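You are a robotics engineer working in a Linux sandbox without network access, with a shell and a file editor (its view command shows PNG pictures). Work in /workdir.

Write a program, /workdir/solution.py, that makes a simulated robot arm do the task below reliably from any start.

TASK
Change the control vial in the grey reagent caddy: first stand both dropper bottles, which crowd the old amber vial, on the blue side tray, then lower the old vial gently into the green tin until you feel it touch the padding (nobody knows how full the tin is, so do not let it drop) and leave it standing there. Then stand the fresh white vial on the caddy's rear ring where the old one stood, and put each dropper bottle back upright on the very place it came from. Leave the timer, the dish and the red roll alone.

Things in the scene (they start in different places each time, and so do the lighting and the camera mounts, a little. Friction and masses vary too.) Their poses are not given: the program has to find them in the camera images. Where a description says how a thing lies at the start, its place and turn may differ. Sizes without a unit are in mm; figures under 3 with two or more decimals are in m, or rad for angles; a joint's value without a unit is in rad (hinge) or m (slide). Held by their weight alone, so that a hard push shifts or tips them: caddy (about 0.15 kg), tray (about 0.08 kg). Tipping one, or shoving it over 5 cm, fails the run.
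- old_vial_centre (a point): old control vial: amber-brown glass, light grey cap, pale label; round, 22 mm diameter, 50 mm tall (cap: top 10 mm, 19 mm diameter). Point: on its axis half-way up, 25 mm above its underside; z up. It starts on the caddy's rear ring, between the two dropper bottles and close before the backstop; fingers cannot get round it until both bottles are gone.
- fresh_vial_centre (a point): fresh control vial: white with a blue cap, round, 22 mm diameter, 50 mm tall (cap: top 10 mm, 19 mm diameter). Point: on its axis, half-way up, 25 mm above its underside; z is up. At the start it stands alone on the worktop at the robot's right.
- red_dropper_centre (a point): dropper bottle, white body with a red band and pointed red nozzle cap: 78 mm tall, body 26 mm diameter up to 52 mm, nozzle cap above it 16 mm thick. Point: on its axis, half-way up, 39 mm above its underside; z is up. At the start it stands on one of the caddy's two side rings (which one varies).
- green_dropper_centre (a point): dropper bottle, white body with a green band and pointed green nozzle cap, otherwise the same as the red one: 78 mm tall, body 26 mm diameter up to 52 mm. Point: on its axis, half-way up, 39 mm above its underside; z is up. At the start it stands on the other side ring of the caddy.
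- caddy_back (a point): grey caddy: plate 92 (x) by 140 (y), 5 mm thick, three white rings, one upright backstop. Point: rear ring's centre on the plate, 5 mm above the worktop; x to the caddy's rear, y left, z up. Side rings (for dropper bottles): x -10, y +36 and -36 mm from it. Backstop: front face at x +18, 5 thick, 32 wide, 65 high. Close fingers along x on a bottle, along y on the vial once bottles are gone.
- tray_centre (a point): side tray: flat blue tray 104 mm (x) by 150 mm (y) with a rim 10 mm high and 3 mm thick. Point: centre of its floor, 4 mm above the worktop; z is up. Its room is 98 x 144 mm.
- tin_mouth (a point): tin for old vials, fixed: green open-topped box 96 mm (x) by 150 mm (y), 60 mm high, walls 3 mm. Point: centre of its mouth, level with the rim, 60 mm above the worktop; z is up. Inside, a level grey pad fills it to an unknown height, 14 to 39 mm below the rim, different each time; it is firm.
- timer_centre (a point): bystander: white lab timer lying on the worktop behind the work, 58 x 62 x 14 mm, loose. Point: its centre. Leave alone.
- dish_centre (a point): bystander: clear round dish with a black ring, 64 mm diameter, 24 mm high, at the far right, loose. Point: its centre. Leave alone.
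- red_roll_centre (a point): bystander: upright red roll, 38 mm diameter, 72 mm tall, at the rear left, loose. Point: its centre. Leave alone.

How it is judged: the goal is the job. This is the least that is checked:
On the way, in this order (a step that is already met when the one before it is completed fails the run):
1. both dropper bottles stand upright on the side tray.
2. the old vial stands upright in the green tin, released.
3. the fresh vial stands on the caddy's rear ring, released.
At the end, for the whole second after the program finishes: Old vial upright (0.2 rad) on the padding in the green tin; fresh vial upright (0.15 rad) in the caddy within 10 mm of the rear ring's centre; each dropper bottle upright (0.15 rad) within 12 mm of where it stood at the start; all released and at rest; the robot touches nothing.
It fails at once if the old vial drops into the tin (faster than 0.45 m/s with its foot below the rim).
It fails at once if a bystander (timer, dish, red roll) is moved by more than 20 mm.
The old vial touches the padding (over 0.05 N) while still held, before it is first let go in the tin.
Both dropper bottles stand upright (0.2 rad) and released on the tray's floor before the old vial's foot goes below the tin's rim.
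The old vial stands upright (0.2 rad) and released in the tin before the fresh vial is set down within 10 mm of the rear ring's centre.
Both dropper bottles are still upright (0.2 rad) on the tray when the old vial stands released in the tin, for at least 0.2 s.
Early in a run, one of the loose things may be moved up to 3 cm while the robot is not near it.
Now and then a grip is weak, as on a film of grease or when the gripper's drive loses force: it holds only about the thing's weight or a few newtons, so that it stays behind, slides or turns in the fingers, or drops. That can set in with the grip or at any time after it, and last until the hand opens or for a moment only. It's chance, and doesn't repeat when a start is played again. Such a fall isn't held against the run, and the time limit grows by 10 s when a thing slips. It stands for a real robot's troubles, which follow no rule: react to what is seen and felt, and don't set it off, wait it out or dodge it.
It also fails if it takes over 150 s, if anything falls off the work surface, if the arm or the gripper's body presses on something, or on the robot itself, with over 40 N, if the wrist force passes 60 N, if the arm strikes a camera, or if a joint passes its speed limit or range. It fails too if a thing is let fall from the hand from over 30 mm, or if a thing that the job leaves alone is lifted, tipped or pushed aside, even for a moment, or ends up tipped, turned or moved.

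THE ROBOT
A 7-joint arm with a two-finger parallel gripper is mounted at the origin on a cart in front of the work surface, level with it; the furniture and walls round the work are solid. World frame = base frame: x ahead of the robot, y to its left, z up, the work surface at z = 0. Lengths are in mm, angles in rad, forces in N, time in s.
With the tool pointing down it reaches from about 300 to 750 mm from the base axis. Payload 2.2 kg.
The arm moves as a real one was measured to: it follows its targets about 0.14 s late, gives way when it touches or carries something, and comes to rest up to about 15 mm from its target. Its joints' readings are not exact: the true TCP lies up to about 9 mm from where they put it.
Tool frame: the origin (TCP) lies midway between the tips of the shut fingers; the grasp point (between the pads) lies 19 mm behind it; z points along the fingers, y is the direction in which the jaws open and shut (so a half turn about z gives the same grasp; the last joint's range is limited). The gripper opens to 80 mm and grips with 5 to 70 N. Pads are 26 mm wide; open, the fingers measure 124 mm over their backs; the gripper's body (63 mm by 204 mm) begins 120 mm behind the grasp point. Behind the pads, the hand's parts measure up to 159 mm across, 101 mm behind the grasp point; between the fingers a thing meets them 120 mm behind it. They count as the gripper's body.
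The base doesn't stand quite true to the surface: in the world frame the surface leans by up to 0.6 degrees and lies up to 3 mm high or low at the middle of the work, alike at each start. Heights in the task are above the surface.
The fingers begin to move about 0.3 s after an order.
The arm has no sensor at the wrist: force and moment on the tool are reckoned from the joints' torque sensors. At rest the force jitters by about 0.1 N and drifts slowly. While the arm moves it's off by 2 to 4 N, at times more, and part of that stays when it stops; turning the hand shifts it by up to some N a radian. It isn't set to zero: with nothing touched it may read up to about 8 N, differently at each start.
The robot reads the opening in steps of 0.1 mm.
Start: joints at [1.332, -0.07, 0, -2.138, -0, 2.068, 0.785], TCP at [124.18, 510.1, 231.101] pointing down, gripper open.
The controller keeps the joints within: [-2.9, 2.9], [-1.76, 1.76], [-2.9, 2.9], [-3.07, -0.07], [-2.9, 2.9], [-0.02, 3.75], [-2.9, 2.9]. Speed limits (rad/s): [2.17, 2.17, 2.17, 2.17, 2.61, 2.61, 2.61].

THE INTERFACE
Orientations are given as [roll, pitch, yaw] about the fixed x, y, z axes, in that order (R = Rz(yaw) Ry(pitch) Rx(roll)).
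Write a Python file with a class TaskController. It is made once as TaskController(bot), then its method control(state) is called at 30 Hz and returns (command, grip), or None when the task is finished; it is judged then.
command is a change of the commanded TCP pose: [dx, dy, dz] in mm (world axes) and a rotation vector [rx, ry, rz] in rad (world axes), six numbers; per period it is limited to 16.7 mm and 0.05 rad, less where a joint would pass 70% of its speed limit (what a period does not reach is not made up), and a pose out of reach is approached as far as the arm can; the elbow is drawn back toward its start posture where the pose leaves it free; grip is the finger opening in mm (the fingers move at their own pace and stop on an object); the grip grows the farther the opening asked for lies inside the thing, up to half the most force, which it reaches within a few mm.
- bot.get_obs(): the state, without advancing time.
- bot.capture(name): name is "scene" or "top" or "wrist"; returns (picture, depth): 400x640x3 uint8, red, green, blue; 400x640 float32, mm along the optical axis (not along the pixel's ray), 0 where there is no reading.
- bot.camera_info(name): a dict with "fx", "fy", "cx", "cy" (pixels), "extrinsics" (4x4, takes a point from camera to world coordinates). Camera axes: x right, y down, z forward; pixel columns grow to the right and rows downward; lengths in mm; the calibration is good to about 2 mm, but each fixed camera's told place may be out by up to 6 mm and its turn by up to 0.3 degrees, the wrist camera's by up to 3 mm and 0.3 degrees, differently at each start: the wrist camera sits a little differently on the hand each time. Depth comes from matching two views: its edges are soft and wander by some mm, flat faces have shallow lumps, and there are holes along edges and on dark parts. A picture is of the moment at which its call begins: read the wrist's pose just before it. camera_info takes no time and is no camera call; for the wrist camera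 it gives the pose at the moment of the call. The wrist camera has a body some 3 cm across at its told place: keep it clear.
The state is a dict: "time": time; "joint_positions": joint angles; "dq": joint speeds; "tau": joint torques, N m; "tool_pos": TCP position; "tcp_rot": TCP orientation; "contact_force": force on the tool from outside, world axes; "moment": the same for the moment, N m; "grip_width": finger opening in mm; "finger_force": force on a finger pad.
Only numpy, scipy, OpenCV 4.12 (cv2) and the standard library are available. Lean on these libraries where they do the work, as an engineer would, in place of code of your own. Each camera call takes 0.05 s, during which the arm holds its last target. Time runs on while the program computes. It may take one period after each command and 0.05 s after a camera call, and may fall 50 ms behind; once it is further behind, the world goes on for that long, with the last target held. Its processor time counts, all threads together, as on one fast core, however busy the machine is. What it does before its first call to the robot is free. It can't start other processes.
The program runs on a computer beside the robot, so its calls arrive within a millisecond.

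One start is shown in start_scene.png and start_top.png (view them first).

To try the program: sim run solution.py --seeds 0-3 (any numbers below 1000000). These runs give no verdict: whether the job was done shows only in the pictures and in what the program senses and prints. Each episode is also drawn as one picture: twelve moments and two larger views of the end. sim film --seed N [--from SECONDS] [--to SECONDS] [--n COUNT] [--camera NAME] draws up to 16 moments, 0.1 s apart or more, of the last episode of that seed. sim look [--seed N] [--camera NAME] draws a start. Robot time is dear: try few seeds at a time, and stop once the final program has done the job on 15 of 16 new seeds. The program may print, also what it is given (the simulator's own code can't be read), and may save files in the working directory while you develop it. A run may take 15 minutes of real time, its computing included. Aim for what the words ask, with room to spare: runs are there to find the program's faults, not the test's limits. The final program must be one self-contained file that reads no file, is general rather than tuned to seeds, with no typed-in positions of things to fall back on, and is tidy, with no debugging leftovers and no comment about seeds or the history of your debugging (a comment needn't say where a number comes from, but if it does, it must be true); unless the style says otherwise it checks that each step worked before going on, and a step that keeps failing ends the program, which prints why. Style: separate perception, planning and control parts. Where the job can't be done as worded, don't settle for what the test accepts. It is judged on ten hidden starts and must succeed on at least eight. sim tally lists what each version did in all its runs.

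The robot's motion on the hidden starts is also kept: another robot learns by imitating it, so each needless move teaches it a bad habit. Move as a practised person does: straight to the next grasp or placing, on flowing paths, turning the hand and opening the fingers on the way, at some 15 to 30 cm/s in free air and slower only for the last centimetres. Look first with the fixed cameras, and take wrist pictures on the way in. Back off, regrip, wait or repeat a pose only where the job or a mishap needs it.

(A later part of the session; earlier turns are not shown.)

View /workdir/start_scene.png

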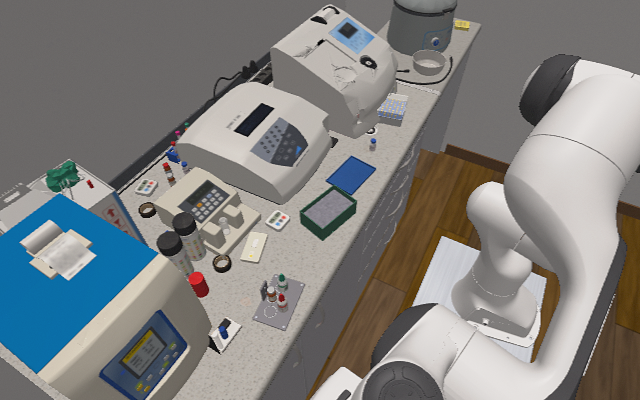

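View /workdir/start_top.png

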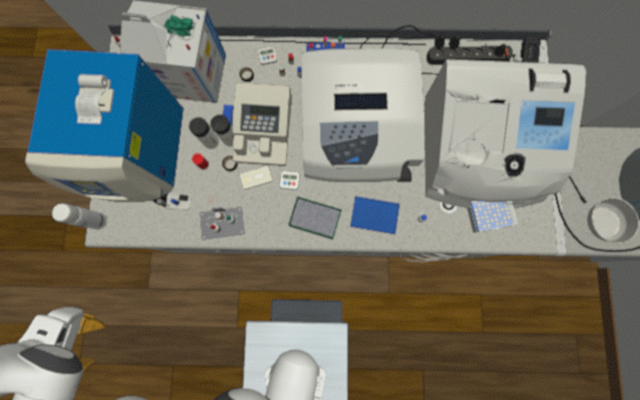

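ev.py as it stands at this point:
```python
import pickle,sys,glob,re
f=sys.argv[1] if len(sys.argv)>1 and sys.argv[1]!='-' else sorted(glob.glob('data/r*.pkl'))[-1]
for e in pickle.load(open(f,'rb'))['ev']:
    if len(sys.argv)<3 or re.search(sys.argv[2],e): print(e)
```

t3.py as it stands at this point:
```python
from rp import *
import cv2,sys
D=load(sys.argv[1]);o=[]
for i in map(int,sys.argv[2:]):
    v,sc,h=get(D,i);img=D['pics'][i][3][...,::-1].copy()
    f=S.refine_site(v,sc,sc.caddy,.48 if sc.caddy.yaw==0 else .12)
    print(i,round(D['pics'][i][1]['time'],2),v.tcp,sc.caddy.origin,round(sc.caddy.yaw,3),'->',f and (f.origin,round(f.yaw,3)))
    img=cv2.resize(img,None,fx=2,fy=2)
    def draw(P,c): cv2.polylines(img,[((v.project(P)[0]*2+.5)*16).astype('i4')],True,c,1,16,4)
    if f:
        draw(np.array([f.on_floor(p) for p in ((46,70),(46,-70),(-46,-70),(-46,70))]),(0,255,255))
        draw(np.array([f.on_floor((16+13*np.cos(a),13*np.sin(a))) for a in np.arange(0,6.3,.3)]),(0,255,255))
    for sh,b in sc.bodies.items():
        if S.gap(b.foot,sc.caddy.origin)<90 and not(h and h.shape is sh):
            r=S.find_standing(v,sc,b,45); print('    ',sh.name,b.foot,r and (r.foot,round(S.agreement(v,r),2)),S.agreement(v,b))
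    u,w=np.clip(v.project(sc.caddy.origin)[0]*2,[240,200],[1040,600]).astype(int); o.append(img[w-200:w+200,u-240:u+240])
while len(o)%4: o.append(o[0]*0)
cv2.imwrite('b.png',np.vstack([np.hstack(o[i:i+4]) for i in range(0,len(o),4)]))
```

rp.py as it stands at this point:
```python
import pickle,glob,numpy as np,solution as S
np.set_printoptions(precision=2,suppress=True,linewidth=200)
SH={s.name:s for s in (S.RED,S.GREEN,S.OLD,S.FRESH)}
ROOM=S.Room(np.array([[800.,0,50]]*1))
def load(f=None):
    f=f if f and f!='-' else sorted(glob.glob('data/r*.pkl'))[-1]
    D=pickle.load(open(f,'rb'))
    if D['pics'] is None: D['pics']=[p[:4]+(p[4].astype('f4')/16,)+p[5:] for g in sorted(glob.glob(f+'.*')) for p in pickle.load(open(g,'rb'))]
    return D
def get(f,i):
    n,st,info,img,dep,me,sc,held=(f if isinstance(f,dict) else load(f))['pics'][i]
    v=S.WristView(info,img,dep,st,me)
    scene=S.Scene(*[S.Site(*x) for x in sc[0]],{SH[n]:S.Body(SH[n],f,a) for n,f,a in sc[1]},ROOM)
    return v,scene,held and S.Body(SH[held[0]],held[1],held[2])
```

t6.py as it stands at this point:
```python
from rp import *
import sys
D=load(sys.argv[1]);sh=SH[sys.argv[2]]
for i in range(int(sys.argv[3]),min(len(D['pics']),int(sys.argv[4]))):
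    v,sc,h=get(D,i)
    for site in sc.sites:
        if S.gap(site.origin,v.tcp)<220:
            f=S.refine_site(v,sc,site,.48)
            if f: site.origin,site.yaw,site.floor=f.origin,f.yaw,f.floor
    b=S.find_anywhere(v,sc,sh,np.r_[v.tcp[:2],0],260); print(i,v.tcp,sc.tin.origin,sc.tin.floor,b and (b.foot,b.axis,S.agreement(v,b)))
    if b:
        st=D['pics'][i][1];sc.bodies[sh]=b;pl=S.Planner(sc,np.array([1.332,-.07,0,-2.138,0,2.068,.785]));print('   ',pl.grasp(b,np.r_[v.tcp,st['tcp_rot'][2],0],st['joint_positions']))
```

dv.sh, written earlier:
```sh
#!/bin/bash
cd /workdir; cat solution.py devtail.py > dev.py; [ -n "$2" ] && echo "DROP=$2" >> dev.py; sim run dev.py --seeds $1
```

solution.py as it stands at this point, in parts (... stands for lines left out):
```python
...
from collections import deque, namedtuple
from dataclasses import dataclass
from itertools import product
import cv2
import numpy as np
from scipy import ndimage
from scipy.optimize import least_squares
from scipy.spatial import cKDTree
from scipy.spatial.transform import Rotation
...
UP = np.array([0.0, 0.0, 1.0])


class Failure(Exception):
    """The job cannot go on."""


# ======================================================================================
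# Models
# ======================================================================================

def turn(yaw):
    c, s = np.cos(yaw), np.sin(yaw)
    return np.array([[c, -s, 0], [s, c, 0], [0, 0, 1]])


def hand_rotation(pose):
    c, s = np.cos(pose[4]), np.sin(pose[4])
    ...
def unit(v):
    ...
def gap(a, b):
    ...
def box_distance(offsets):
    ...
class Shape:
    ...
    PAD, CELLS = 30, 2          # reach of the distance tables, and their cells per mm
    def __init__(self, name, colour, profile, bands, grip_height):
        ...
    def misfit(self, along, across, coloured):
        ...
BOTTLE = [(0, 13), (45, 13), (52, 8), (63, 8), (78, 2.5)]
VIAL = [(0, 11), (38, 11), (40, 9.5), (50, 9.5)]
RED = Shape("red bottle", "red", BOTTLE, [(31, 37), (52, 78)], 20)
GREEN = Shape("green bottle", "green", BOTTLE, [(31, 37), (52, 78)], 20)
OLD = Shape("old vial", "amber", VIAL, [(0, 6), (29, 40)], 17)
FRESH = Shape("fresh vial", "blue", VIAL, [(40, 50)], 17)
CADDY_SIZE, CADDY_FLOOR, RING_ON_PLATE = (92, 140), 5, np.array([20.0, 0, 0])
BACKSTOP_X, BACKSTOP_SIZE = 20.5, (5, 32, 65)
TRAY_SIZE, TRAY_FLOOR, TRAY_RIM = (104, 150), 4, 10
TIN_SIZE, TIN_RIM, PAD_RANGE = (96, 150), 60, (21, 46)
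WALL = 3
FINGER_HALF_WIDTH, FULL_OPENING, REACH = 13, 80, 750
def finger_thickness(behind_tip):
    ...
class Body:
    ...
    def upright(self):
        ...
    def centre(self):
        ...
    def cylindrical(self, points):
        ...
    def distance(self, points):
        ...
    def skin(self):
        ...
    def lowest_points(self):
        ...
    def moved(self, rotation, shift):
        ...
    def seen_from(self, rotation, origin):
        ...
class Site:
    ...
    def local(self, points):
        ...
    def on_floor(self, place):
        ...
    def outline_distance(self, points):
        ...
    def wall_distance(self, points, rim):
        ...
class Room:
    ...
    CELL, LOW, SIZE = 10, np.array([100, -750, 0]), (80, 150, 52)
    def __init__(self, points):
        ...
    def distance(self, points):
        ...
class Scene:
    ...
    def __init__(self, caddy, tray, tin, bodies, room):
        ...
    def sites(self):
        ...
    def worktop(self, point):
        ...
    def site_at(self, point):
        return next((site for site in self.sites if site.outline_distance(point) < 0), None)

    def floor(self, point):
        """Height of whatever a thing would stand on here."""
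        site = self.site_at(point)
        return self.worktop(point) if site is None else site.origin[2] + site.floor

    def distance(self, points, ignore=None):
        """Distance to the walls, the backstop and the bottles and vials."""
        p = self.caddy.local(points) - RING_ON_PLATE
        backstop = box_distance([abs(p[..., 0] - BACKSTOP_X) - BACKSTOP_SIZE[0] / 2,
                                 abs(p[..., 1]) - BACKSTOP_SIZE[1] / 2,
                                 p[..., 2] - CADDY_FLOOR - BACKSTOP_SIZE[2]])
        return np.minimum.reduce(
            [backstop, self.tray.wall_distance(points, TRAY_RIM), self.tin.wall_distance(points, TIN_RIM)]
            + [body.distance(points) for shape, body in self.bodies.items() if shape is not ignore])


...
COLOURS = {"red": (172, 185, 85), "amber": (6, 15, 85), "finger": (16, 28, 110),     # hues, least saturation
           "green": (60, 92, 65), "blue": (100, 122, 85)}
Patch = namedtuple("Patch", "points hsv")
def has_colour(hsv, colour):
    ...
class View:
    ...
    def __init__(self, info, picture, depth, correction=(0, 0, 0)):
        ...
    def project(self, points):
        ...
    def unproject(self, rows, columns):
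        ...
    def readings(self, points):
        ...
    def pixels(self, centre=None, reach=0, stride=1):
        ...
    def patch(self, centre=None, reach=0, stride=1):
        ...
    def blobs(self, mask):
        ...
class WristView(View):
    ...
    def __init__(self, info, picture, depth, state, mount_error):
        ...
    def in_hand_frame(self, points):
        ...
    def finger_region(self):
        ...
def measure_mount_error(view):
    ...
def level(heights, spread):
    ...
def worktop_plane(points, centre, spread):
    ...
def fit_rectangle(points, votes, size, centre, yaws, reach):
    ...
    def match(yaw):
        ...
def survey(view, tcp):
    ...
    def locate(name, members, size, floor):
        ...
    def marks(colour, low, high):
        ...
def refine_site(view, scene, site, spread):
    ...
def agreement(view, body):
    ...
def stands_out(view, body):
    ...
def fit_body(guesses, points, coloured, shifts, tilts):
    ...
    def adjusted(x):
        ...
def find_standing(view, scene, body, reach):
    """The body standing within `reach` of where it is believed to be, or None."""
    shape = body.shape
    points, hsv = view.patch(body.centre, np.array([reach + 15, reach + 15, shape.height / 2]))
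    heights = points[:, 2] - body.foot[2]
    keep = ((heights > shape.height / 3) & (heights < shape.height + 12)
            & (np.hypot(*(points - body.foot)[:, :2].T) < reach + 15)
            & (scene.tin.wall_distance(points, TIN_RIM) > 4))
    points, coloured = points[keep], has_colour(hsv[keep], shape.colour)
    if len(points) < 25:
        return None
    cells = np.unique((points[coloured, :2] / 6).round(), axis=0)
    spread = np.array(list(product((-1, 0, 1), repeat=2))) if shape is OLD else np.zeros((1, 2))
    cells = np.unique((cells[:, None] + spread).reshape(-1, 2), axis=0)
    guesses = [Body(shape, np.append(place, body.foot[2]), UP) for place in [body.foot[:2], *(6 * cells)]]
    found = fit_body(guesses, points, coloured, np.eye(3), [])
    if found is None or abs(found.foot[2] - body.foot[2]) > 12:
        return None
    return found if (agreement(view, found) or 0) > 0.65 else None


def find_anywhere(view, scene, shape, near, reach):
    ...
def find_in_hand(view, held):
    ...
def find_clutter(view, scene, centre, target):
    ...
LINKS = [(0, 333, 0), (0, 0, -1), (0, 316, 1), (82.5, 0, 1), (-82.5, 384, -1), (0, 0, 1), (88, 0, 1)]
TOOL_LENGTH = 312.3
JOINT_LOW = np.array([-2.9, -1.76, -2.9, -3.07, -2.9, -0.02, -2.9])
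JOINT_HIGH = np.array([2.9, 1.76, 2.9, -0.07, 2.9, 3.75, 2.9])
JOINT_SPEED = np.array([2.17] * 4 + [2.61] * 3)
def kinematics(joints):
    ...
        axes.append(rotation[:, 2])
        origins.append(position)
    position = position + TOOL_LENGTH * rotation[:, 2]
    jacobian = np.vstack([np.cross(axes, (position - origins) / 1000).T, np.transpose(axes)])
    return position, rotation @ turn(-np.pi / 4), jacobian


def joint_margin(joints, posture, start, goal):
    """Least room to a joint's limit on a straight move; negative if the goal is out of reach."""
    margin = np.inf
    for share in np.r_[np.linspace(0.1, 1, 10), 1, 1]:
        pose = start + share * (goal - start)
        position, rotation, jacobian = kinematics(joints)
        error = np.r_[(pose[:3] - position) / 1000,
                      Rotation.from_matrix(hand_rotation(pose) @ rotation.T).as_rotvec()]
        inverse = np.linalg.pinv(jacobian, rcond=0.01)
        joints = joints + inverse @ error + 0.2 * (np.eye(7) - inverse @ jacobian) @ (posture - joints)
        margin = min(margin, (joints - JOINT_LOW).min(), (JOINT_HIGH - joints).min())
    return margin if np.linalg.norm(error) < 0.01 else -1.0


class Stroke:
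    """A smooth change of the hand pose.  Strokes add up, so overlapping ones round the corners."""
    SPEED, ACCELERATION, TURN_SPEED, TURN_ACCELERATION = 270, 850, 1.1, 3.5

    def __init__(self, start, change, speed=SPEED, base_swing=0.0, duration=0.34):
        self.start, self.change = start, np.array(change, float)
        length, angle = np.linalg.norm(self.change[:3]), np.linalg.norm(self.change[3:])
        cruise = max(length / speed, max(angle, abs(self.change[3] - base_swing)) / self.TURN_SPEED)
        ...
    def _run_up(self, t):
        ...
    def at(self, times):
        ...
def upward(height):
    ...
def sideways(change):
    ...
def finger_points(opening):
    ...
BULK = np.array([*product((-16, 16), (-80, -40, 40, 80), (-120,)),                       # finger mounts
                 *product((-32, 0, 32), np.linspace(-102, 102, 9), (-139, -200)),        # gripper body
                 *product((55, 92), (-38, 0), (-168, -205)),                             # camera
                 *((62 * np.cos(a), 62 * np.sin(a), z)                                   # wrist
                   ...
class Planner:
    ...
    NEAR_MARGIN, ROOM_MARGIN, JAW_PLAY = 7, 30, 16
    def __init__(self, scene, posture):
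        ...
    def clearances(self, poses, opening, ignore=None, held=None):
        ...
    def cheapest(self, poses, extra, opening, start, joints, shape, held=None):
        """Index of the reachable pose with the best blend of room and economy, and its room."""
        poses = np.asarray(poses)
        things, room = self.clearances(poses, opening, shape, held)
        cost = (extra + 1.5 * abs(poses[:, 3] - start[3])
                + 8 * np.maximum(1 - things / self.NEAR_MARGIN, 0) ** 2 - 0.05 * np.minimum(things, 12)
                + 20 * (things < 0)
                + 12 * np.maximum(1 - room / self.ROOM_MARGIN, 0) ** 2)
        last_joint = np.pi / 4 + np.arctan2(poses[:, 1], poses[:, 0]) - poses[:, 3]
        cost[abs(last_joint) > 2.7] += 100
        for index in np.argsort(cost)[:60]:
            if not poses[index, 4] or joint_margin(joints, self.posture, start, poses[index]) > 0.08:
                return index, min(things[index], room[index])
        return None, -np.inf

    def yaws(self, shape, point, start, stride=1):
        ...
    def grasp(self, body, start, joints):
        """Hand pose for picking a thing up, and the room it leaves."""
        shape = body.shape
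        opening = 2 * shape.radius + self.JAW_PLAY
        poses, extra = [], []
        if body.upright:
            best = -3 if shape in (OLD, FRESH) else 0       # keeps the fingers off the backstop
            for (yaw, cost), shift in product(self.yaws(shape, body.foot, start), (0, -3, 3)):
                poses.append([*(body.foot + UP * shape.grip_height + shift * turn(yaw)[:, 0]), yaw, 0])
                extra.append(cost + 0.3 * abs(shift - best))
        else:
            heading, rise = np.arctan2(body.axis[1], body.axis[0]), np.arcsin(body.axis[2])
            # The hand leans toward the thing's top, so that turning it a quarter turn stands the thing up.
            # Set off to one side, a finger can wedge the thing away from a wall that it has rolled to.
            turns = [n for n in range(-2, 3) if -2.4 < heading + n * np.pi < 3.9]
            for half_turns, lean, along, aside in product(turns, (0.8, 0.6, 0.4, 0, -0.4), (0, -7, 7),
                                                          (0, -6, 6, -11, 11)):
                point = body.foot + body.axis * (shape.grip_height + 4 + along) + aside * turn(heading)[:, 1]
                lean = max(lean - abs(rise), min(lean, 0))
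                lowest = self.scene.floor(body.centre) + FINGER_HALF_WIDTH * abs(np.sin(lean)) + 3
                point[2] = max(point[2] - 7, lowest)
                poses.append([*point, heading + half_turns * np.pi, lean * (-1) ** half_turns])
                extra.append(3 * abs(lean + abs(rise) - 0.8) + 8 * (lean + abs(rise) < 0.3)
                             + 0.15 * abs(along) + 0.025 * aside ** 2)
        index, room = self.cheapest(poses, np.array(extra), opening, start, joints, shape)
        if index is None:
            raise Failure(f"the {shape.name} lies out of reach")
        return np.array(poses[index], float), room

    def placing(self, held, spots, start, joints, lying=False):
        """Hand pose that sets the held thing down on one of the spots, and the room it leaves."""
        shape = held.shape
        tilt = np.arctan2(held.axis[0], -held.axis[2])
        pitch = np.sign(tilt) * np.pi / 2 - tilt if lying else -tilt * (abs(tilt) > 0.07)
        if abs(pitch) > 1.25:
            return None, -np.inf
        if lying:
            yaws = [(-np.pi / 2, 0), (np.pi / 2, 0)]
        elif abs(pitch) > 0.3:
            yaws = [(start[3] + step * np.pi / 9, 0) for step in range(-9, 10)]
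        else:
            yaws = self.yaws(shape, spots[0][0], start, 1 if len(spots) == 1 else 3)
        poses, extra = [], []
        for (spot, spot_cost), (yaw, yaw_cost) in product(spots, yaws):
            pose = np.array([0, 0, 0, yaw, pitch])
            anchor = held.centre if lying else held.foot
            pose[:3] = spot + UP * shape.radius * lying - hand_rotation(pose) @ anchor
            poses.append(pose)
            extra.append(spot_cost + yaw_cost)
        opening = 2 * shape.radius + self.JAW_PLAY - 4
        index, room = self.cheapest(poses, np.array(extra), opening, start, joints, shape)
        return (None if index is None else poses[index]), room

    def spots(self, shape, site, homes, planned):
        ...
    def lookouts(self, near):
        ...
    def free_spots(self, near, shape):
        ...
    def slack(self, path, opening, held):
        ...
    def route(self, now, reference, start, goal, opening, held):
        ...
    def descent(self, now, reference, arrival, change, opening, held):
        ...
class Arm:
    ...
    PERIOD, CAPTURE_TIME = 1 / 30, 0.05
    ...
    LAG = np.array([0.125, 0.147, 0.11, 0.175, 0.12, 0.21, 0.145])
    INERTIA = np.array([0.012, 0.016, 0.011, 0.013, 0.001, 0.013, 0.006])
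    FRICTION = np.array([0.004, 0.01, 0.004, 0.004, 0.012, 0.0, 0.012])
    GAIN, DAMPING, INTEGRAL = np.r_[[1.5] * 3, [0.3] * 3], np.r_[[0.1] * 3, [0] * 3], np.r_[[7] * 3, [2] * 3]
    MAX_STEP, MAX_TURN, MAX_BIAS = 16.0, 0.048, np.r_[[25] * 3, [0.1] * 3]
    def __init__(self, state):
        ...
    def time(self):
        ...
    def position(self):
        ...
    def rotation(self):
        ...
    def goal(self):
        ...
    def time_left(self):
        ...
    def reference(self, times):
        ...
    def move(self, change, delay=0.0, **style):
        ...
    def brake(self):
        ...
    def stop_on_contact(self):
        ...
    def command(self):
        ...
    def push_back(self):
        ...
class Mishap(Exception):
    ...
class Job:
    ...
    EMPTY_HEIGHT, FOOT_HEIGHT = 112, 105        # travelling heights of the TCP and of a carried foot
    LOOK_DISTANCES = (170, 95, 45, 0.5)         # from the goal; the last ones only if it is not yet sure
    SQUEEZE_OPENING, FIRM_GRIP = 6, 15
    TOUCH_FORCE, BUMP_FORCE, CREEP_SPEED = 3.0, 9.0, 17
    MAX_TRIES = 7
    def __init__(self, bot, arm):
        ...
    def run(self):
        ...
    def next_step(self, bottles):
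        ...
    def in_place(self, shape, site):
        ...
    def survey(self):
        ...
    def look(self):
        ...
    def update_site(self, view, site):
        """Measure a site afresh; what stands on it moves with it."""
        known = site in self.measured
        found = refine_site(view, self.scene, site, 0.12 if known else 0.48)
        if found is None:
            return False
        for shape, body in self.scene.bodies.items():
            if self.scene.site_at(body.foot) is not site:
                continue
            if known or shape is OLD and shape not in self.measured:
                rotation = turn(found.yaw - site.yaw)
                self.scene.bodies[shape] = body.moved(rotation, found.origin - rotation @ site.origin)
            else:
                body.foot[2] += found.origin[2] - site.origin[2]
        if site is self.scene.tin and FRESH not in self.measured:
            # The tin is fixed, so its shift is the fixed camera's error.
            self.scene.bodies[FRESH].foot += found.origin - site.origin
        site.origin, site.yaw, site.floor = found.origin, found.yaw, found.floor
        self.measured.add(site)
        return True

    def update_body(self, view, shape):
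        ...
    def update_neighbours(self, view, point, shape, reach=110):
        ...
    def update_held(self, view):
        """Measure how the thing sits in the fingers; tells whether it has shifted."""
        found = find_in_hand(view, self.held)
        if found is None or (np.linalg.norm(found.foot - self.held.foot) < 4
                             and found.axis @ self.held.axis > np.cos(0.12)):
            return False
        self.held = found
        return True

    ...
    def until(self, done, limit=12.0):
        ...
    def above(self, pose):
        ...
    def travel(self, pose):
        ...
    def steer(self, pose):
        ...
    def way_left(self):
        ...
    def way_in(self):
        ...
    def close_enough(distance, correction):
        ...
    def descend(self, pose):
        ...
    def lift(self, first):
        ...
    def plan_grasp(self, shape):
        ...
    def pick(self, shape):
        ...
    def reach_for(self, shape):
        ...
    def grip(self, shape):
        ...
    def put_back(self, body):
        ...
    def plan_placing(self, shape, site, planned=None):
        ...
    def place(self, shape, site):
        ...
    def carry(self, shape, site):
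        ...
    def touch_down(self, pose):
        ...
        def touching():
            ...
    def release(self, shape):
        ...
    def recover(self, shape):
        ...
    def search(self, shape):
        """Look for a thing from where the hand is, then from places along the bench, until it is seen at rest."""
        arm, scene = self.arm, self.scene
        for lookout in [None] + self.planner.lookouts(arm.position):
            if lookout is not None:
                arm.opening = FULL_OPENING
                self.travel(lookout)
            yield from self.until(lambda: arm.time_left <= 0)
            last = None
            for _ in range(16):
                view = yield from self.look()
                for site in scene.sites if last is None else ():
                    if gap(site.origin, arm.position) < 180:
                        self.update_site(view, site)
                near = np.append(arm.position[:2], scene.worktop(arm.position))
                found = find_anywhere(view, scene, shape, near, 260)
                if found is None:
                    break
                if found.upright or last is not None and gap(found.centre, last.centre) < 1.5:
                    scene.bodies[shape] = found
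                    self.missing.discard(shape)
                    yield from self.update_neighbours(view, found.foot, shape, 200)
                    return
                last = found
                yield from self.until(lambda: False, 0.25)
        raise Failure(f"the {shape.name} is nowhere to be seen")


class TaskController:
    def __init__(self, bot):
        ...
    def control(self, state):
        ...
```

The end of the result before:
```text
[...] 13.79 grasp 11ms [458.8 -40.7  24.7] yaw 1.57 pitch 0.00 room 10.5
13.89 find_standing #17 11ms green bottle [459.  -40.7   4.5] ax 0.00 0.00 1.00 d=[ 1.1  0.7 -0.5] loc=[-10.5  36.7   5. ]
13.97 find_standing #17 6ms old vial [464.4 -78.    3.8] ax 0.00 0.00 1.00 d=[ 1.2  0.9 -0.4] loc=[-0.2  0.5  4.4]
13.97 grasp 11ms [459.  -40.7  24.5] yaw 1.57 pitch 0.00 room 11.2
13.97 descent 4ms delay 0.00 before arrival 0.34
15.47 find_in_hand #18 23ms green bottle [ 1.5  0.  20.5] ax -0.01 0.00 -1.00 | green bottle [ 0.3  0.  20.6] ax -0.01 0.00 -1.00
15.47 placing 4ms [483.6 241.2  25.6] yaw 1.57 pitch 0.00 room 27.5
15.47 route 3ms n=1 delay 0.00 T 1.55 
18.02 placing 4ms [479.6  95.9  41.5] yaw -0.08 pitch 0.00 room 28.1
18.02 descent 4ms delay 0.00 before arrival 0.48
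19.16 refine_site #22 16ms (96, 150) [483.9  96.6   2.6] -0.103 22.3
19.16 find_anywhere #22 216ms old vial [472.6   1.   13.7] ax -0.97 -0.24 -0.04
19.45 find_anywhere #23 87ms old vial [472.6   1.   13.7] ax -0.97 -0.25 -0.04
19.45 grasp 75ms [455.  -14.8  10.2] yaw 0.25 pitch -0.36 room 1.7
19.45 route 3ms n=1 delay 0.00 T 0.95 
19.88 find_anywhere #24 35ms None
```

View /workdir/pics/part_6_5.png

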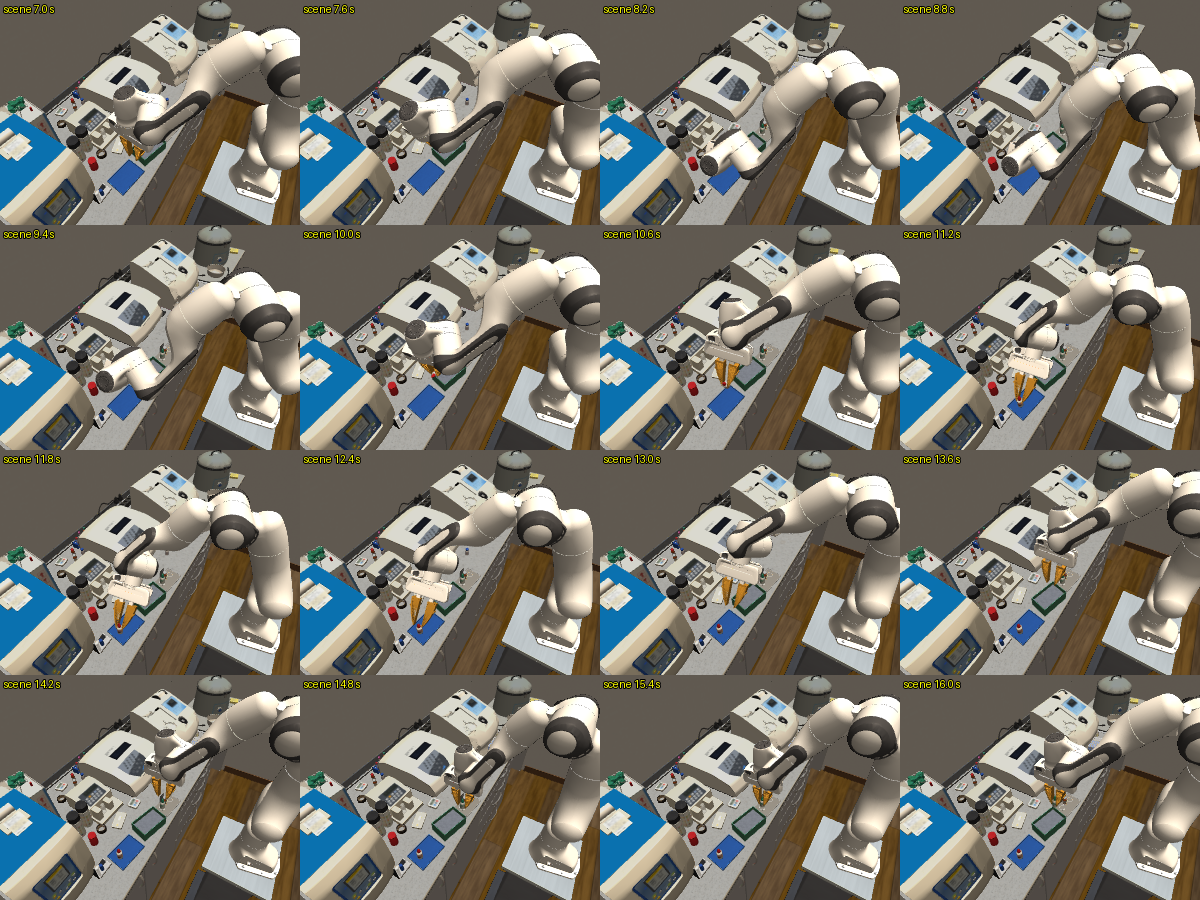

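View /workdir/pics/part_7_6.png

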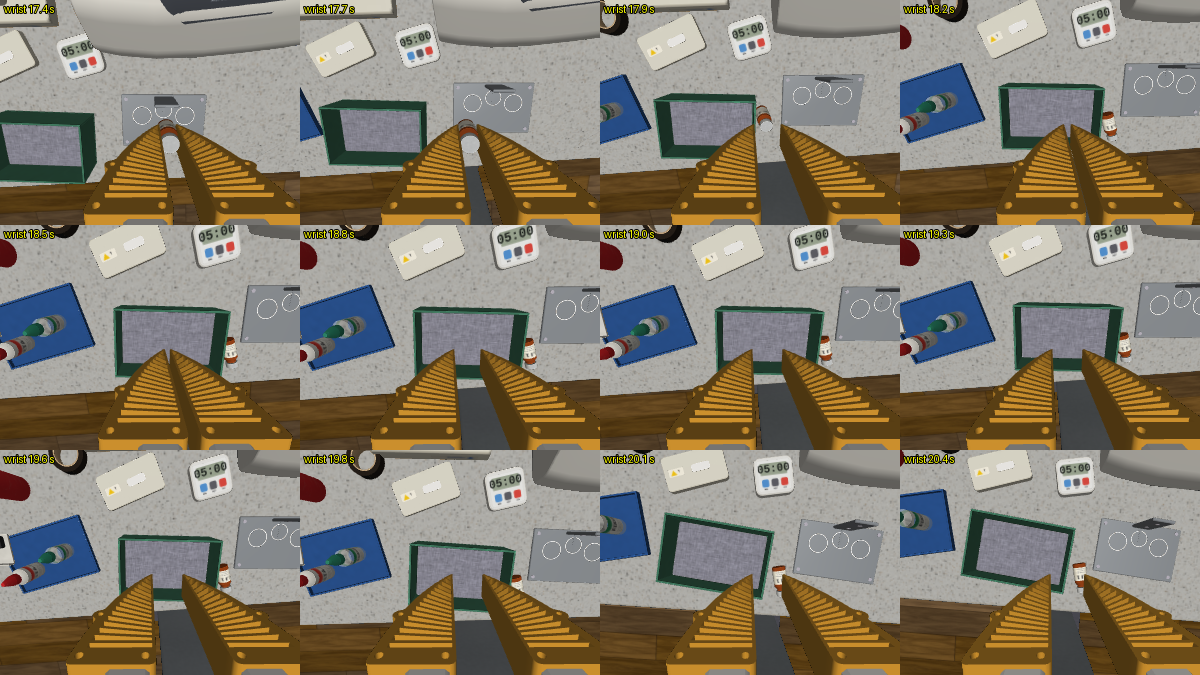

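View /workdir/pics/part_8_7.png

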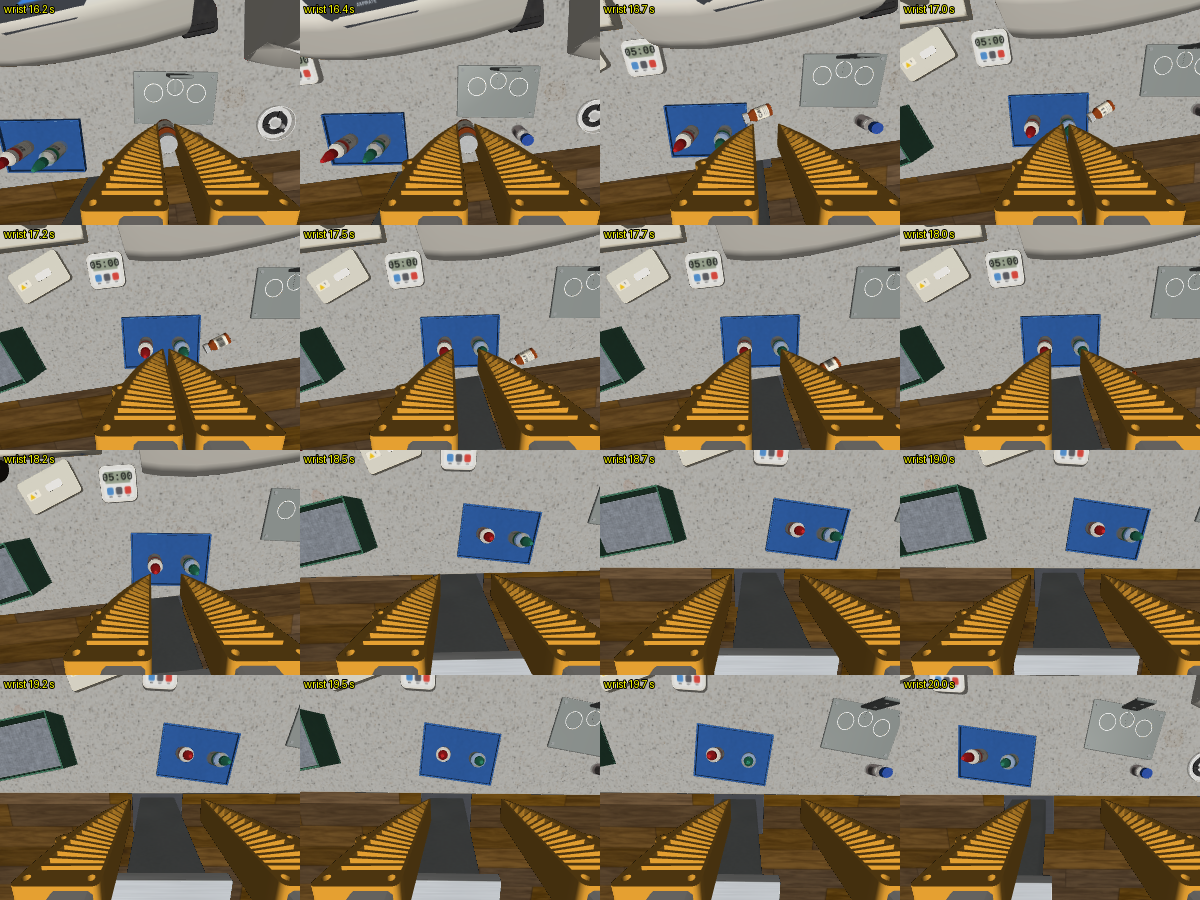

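```bash
cd /workdir; python3 ev.py data/r30986748.pkl | head -22; python3 t3.py data/r30986748.pkl 2 3 4 5; python3 - <<'E'
import pickle,glob,re,numpy as np
for f in sorted(glob.glob('data/r*.pkl'))[4:]:
    for e in pickle.load(open(f,'rb'))['ev']:
        m=re.search(r'd=\[(.*?)\]',e)
        if m:
            d=np.array(m.group(1).split(),float)
            if abs(d[2])>2.5 or np.hypot(*d[:2])>5 and float(e.split()[0])>4: print(f,e)
E
```

View /workdir/b.png

```text
0.03 measure_mount_error #0 3ms [1.6 0.6 0. ]
0.28 grasp 6ms [430.5 -94.1  25. ] yaw 1.31 pitch 0.00 room 10.4
0.28 route 4ms n=1 delay 0.00 T 3.05 
2.48 refine_site #2 19ms ((92, 140), None)
2.48 find_standing #2 8ms red bottle [431.9 -98.8   5.1] ax 0.00 0.00 1.00 d=[ 1.4 -4.7  0.1] loc=[-22.8 -33.6   5.1]
2.57 find_standing #2 10ms green bottle NONE
2.57 find_standing #2 7ms old vial NONE
2.57 grasp 8ms [431.9 -98.8  25.1] yaw 1.44 pitch 0.00 room 9.9
2.80 refine_site #3 31ms (92, 140) [445.8 -75.1  -0.9] -0.130 5.0
2.80 find_standing #3 12ms red bottle [431.4 -99.3   4.3] ax 0.00 0.00 1.00 d=[-0.5 -0.5  0.1] loc=[-31.1 -25.8   5.2]
2.88 find_standing #3 10ms green bottle [459.6 -40.2   4.5] ax 0.00 0.00 1.00 d=[ 0.8 -3.9  0.4] loc=[-10.9  36.4   5.4]
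2.88 find_standing #3 11ms old vial [431.1 -97.2   9.7] ax 0.00 0.00 1.00 d=[-34.5 -19.5   5.6] loc=[-31.7 -23.8  10.6]
2.88 grasp 11ms [431.4 -99.3  24.3] yaw 1.44 pitch 0.00 room 6.7
2.88 descent 3ms delay 0.00 before arrival 0.45
4.35 find_in_hand #4 15ms red bottle [ 2.2  0.  17.1] ax -0.02 0.00 -1.00 | red bottle [ 1.2  0.  17.5] ax -0.01 0.00 -1.00
4.35 placing 4ms [462.  260.1  21.5] yaw 1.44 pitch 0.00 room 27.4
4.35 route 3ms n=1 delay 0.00 T 1.83 
4.90 find_in_hand #5 15ms red bottle [ 2.2  0.  17.2] ax -0.02 0.00 -1.00 | red bottle [ 1.2  0.  17.5] ax -0.01 0.00 -1.00
5.35 find_in_hand #6 4ms None | red bottle [ 1.2  0.  17.5] ax -0.01 0.00 -1.00
5.43 refine_site #6 19ms (104, 150) [488.8 273.2   0.4] -0.158 4.0
5.43 placing 7ms [483.7 240.4  21.8] yaw 1.44 pitch 0.00 room 27.7
5.57 find_in_hand #7 4ms None | red bottle [ 1.2  0.  17.5] ax -0.01 0.00 -1.00
2 2.48 [357.65  49.17 141.66] [434.66 -65.2    0.  ] 0.0 -> None
     red bottle [430.51 -94.11   5.  ] (array([431.86, -98.82,   5.13]), 0.98) 0.30177514792899407
     green bottle [458.81 -36.29   5.  ] None None
     old vial [454.66 -65.2    5.  ] None None
3 2.8 [397.26 -28.62 125.53] [434.66 -65.2    0.  ] 0.0 -> (array([445.77, -75.11,  -0.88]), -0.13)
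     red bottle [431.87 -98.84   5.09] (array([431.4 , -99.26,   4.39]), 0.95) 0.9424460431654677
     green bottle [458.81 -36.29   5.  ] (array([459.55, -40.19,   4.57]), 0.96) 0.6037735849056604
     old vial [454.66 -65.2    5.  ] (array([430.88, -97.19,   9.05]), 1.0) None
4 4.35 [430.27 -95.85  51.1 ] [445.8  -75.13  -0.89] -0.13 -> (array([444.81, -75.  ,  -1.12]), -0.132)
     green bottle [459.58 -40.2    4.51] (array([458.6 , -40.19,   4.43]), 1.0) 0.94
     old vial [431.1  -97.24   9.75] None None
5 4.9 [436.59 -22.34 121.67] [445.8  -75.13  -0.89] -0.13 -> (array([445.33, -75.07,  -0.57]), -0.135)
     green bottle [459.58 -40.2    4.51] None None
     old vial [431.1  -97.24   9.75] None None
data/r30497737.pkl 21.25 find_standing #29 12ms fresh vial [ 462.8 -442.2   -0.2] ax 0.00 0.00 1.00 d=[  2.2 -17.5  -0.2] loc=[-208.2 -703.5   -2.7]
data/r30497737.pkl 27.23 find_standing #36 8ms fresh vial [487.9 292.4   7.2] ax 0.00 0.00 1.00 d=[ 6.9  2.  -0.3] loc=[ 7.6 -0.6  4.8]
data/r30600141.pkl 19.15 find_standing #24 8ms fresh vial [ 426.8 -467.5    0.5] ax 0.00 0.00 1.00 d=[-5.6 -9.4 -2.1] loc=[-114.2 -703.9   -3.1]
data/r30614219.pkl 20.68 find_standing #22 11ms fresh vial [ 458.3 -417.1    0.2] ax 0.00 0.00 1.00 d=[ 8.5 24.7 -2.5] loc=[  81.  -500.7   -0.8]
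data/r30662815.pkl 21.12 find_standing #23 11ms fresh vial [ 521.1 -376.8    1.5] ax 0.00 0.00 1.00 d=[-2.6 -6.6 -0.8] loc=[  21.2 -273.7   -0.7]
data/r30814371.pkl 2.90 find_standing #3 8ms old vial [431.  -97.1   9.3] ax 0.00 0.00 1.00 d=[-34.6 -19.5   5.3] loc=[-31.7 -23.9  10.3]
data/r30841559.pkl 2.73 find_standing #3 11ms old vial [450.8 -33.4   6.7] ax 0.00 0.00 1.00 d=[-36.2 -28.1   3.4] loc=[-28.2 -36.1   8.4]
data/r30841559.pkl 6.80 find_standing #7 11ms fresh vial [ 469.4 -354.6   -2.5] ax 0.00 0.00 1.00 d=[  7.4 -10.9  -2.5] loc=[  69.  -342.9   -0.9]
data/r30841559.pkl 7.45 find_standing #8 11ms old vial [484.5  -5.8   1.7] ax 0.00 0.00 1.00 d=[36.2 28.4 -3.9] loc=[-0.3  0.5  4.5]
data/r30986748.pkl 2.88 find_standing #3 11ms old vial [431.1 -97.2   9.7] ax 0.00 0.00 1.00 d=[-34.5 -19.5   5.6] loc=[-31.7 -23.8  10.6]
data/r30986748.pkl 13.79 find_standing #16 9ms old vial [464.3 -78.1   3.9] ax 0.00 0.00 1.00 d=[33.2 19.1 -5.8] loc=[-1.3 -0.6  4.8]
```

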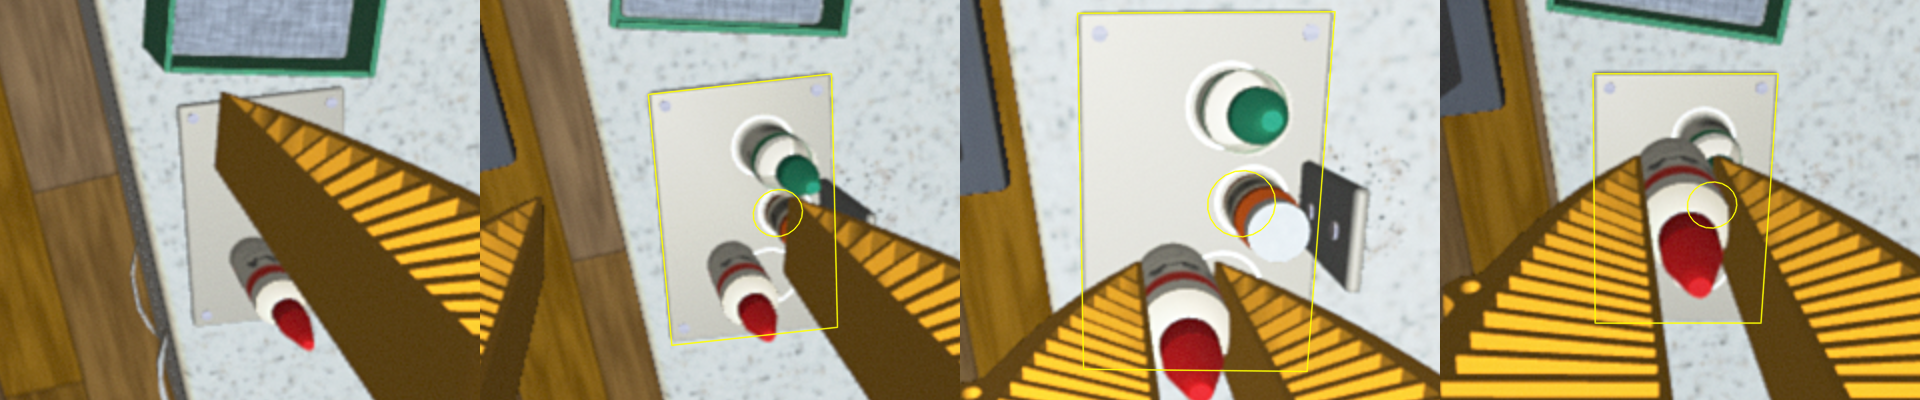

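```bash
cd /workdir; python3 ev.py data/r30497737.pkl 'standing.*fresh'; python3 t3.py data/r30497737.pkl 35 36 37 40 41 42; python3 - <<'E'
from rp import *
v,sc,h=get('data/r30497737.pkl',36);b=sc.bodies[S.FRESH]
p,hsv=v.patch(b.centre,30);c=S.has_colour(hsv,'blue');print(b.foot,c.sum(),np.median(p[c],0))
E
```

View /workdir/b.png

```text
20.75 find_standing #27 12ms fresh vial NONE
20.93 find_standing #28 13ms fresh vial NONE
21.25 find_standing #29 12ms fresh vial [ 462.8 -442.2   -0.2] ax 0.00 0.00 1.00 d=[  2.2 -17.5  -0.2] loc=[-208.2 -703.5   -2.7]
27.23 find_standing #36 8ms fresh vial [487.9 292.4   7.2] ax 0.00 0.00 1.00 d=[ 6.9  2.  -0.3] loc=[ 7.6 -0.6  4.8]
31.05 find_standing #40 6ms fresh vial [483.6 291.3   6.3] ax 0.00 0.00 1.00 d=[-4.1 -1.7 -0.4] loc=[ 3.2 -1.2  4.5]
31.33 find_standing #41 7ms fresh vial [485.1 291.7   6.8] ax 0.00 0.00 1.00 d=[1.3 1.  0.2] loc=[ 4.8 -0.6  4.6]
36.50 find_standing #47 7ms fresh vial [484.2 291.9   7.3] ax 0.00 0.00 1.00 d=[-0.7 -0.2  0.5] loc=[ 4.  -0.6  5.1]
36.75 find_standing #48 7ms fresh vial [485.3 292.2   7.6] ax 0.00 0.00 1.00 d=[ 0.1  0.8 -0.2] loc=[4.3 0.1 4.8]
39.08 find_standing #50 8ms fresh vial NONE
35 25.45 [478.52 204.92 125.74] [460.38 285.44   2.  ] 0.269 -> (array([461.12, 285.8 ,   2.39]), 0.263)
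36 27.23 [483.26 289.98  60.56] [461.11 285.8    2.37] 0.263 -> (array([461.02, 286.13,   2.77]), 0.273)
     fresh vial [481.07 290.44   7.44] (array([486.36, 292.23,   7.29]), 1.0) 0.8055555555555556
37 28.15 [461.65 112.41 114.11] [461.11 285.8    2.37] 0.263 -> (array([460.03, 285.97,   2.09]), 0.267)
     fresh vial [487.94 292.41   7.19] (array([483.02, 291.35,   6.67]), 1.0) 0.717948717948718
40 30.97 [457.69 118.   127.13] [461.11 285.8    2.37] 0.263 -> (array([460.83, 286.36,   1.85]), 0.267)
     fresh vial [487.94 292.41   7.19] (array([483.59, 291.33,   6.46]), 1.0) None
41 31.25 [463.31 183.92 128.5 ] [460.84 286.35   1.83] 0.267 -> (array([461.04, 285.64,   2.27]), 0.27)
     fresh vial [483.56 291.33   6.28] (array([485.04, 291.66,   7.02]), 0.94) 1.0
42 33.07 [470.04 251.45  63.79] [461.05 285.61   2.22] 0.27 -> (array([460.93, 286.04,   2.64]), 0.269)
     green bottle [466.9  250.72   8.74] (array([467.17, 251.11,   7.82]), 0.96) 0.9215686274509803
     fresh vial [485.09 291.67   6.84] (array([485.09, 292.48,   7.41]), 0.94) 1.0
[481.07 290.44   7.44] 655 [485.57 292.47  57.07]
```

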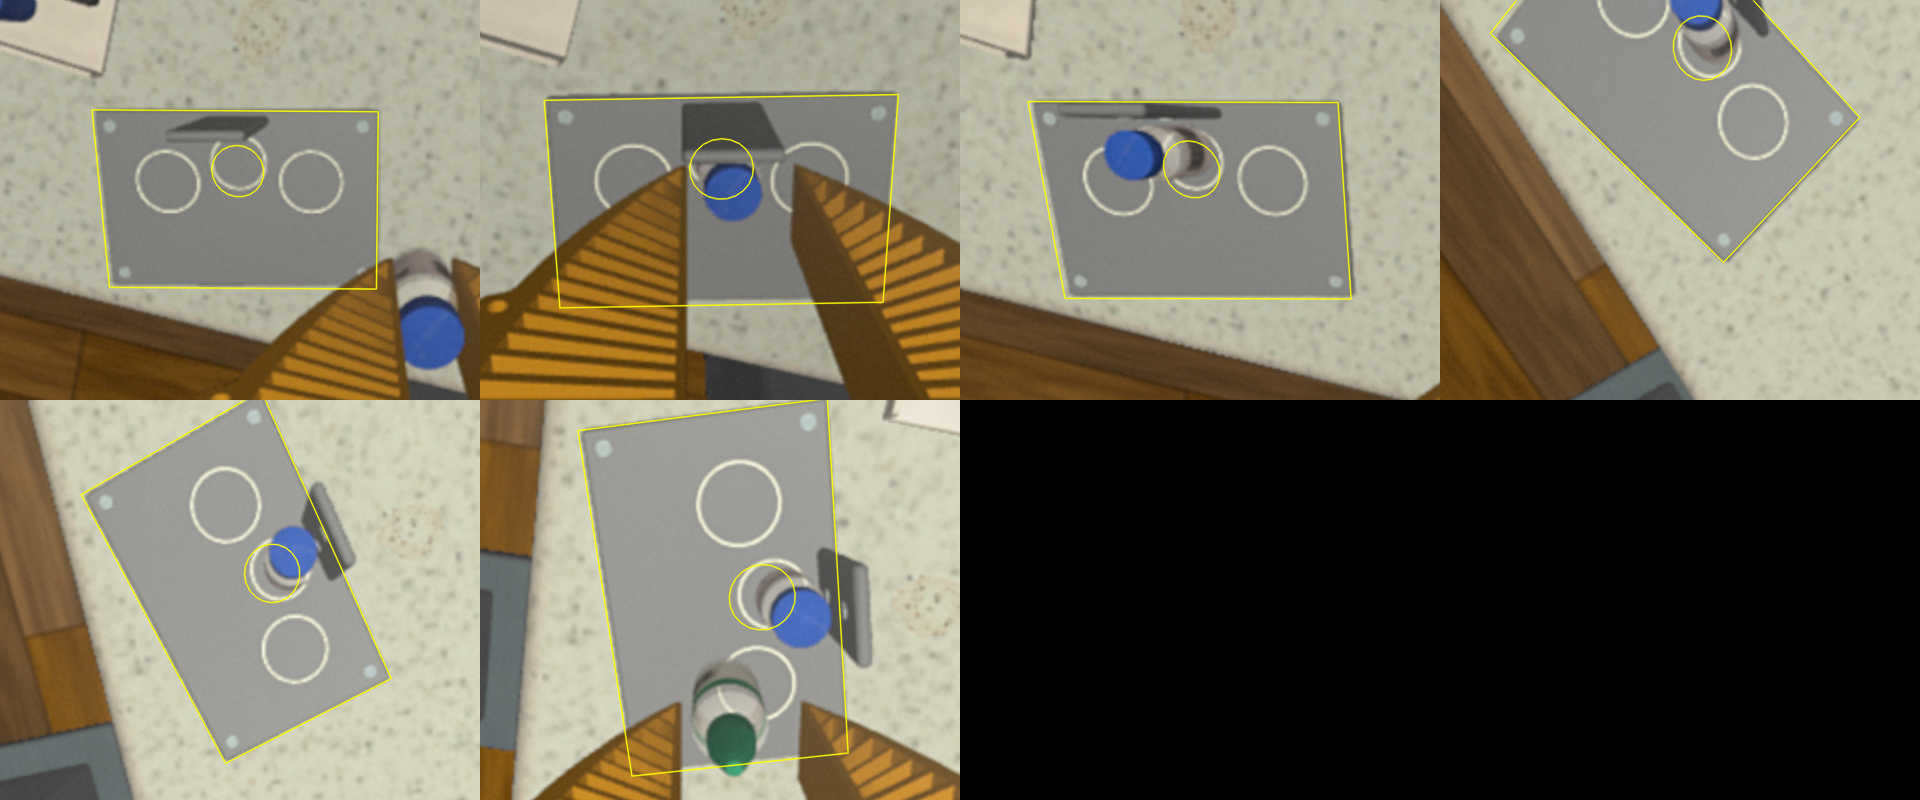

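```bash
cd /workdir; python3 - <<'E'
exec(open('ed.py').read())
between("    def distance(self, points, ignore=None):","\n\n# ======================================================================================\n# Perception",'''    def wall_distance(self, points):
        """Distance to the backstop and to the walls of the tray and the tin."""
        p = self.caddy.local(points) - RING_ON_PLATE
        backstop = box_distance([abs(p[..., 0] - BACKSTOP_X) - BACKSTOP_SIZE[0] / 2,
                                 abs(p[..., 1]) - BACKSTOP_SIZE[1] / 2,
                                 p[..., 2] - CADDY_FLOOR - BACKSTOP_SIZE[2]])
        return np.minimum.reduce([backstop, self.tray.wall_distance(points, TRAY_RIM),
                                  self.tin.wall_distance(points, TIN_RIM)])

    def distance(self, points, ignore=None):
        """Distance to the walls and to the bottles and vials, bar one."""
        return np.minimum.reduce([self.wall_distance(points)] + [
            body.distance(points) for shape, body in self.bodies.items() if shape is not ignore])
''')
rep('''< reach + 15)
            & (scene.tin.wall_distance(points, TIN_RIM) > 4))
''','''< reach + 15))
    keep[keep] = scene.wall_distance(points[keep]) > 3.5
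    if shape is OLD:        # its shape and colour are close to those of a bottle's body and band
        keep[keep] = scene.distance(points[keep], OLD) > 3.5
''')
rep('''    return found if (agreement(view, found) or 0) > 0.65 else None''','''    if shape is OLD and scene.distance(found.centre, OLD) < shape.radius / 2:
        return None
    return found if (agreement(view, found) or 0) > 0.7 else None''')
rep('''        if found is None or (np.linalg.norm(found.foot - self.held.foot) < 4
                             and found.axis @ self.held.axis > np.cos(0.12)):
            return False
        self.held = found
        return True
''','''        if found is None:
            return False
        shift = found.centre - self.held.centre
        shifted = np.linalg.norm(shift) > 4.5 or found.axis @ self.held.axis < np.cos(0.12)
        self.held = found if shifted else self.held.moved(np.eye(3), shift * [0.6, 0, 0])
        return shifted
''')
between("def joint_margin(","class Stroke:",'''def joint_margin(joints, posture, start, goal):
    """Least room to a joint's limit on a straight move; negative if the goal is out of reach."""
    margin = np.inf
    for share in np.clip(np.linspace(-0.2, 1.2, 18), 0, 1):
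        pose = start + share * (goal - start)
        position, rotation, jacobian = kinematics(joints)
        error = np.r_[(pose[:3] - position) / 1000,
                      Rotation.from_matrix(hand_rotation(pose) @ rotation.T).as_rotvec()]
        inverse = np.linalg.pinv(jacobian, rcond=0.01)
        step = inverse @ error + 0.2 * (np.eye(7) - inverse @ jacobian) @ (posture - joints)
        joints = joints + step / max(1, abs(step).max() / 0.4)
        if share > 0.2:
            margin = min(margin, (joints - JOINT_LOW).min(), (JOINT_HIGH - joints).min())
    return margin if np.linalg.norm(error) < 0.01 else -1.0


''')
between("        for index in np.argsort(cost)[:60]:","        return None, -np.inf",'''        out_of_reach = set()
        for index in np.argsort(cost):
            turned = tuple(poses[index, 3:])
            if turned in out_of_reach:
                continue
            if not turned[1] or joint_margin(joints, self.posture, start, poses[index]) > 0.08:
                return index, min(things[index], room[index])
            out_of_reach.add(turned)
''')
rep('''        if index is None:
            raise Failure(f"the {shape.name} lies out of reach")
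''','''        if index is None:
            raise Failure(f"the {shape.name} lies out of reach")
''')
save()
E
python3 t3.py data/r30986748.pkl 3 4;python3 t3.py data/r30497737.pkl 36 41;  python3 t6.py data/r31026347.pkl 'old vial' 22 25; ./dv.sh 6 "{3:(0.45,0.3,30)}" | grep -v drawn; ./dv.sh 8 "{1:(0,0.5,29),5:(0.05,0.07,26.5),7:(0.8,0.07,23)}" | grep -v drawn
```

```text
3 2.8 [397.26 -28.62 125.53] [434.66 -65.2    0.  ] 0.0 -> (array([445.77, -75.11,  -0.88]), -0.13)
     red bottle [431.87 -98.84   5.09] (array([431.35, -99.19,   4.13]), 0.96) 0.9424460431654677
     green bottle [458.81 -36.29   5.  ] (array([459.48, -40.16,   4.5 ]), 0.96) 0.6037735849056604
     old vial [454.66 -65.2    5.  ] None None
4 4.35 [430.27 -95.85  51.1 ] [445.8  -75.13  -0.89] -0.13 -> (array([444.81, -75.  ,  -1.12]), -0.132)
     green bottle [459.58 -40.2    4.51] (array([458.63, -40.12,   4.35]), 1.0) 0.94
     old vial [431.1  -97.24   9.75] (array([464.37, -77.19,   3.27]), 1.0) None
36 27.23 [483.26 289.98  60.56] [461.11 285.8    2.37] 0.263 -> (array([461.02, 286.13,   2.77]), 0.273)
     fresh vial [481.07 290.44   7.44] (array([483.86, 291.53,   7.29]), 1.0) 0.8055555555555556
41 31.25 [463.31 183.92 128.5 ] [460.84 286.35   1.83] 0.267 -> (array([461.04, 285.64,   2.27]), 0.27)
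     fresh vial [483.56 291.33   6.28] (array([484.08, 291.64,   6.76]), 1.0) 1.0
22 [479.7  103.46 116.33] [483.91  96.66   2.66] 22.23638971043321 (array([472.49,   0.78,  13.64]), array([-0.97, -0.24, -0.04]), 0.958041958041958)
    (array([452.14,  -4.3 ,   5.78,   0.24,   0.  ]), np.float64(-1.496250502313714))
23 [475.45 102.54 112.83] [483.97  97.3    2.72] 22.25786563246641 (array([472.67,   0.91,  13.91]), array([-0.97, -0.25, -0.04]), 0.9583333333333334)
    (array([453.81, -10.05,   5.98,   0.25,   0.  ]), np.float64(-0.8959107916720654))
24 [487.22  75.35 105.97] [483.    97.63   2.78] 22.26347979875561 None
seed 6: ran (33.16 s, 1.06 s of it while the program computed)
  peaks (forces smoothed over 0.04 s; joint_speed as a share of its limit): {'wrist_N': 26.83, 'joint_speed': 0.48}
  printed:
    18.2 s, old vial: it slipped from the fingers
    20.6 s, old vial: the fingers met something on the way down
    22.6 s, old vial: the fingers met something on the way down
    24.5 s, old vial: the fingers met something on the way down
    26.5 s, old vial: the fingers met something on the way down
    28.5 s, old vial: the fingers met something on the way down
    30.5 s, old vial: the fingers met something on the way down
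    stopped at 31.7 s: the old vial is still not in place after 7 tries
    /workdir/data/r31160117.pkl
1 run
seed 8: ran (17.89 s, 0.14 s of it while the program computed)
  peaks (forces smoothed over 0.04 s; joint_speed as a share of its limit): {'wrist_N': 2.7, 'joint_speed': 0.53}
  printed:
    4.9 s, red bottle: it slipped from the fingers
    stopped at 16.5 s: the red bottle is nowhere to be seen
    /workdir/data/r31191180.pkl
1 run
```

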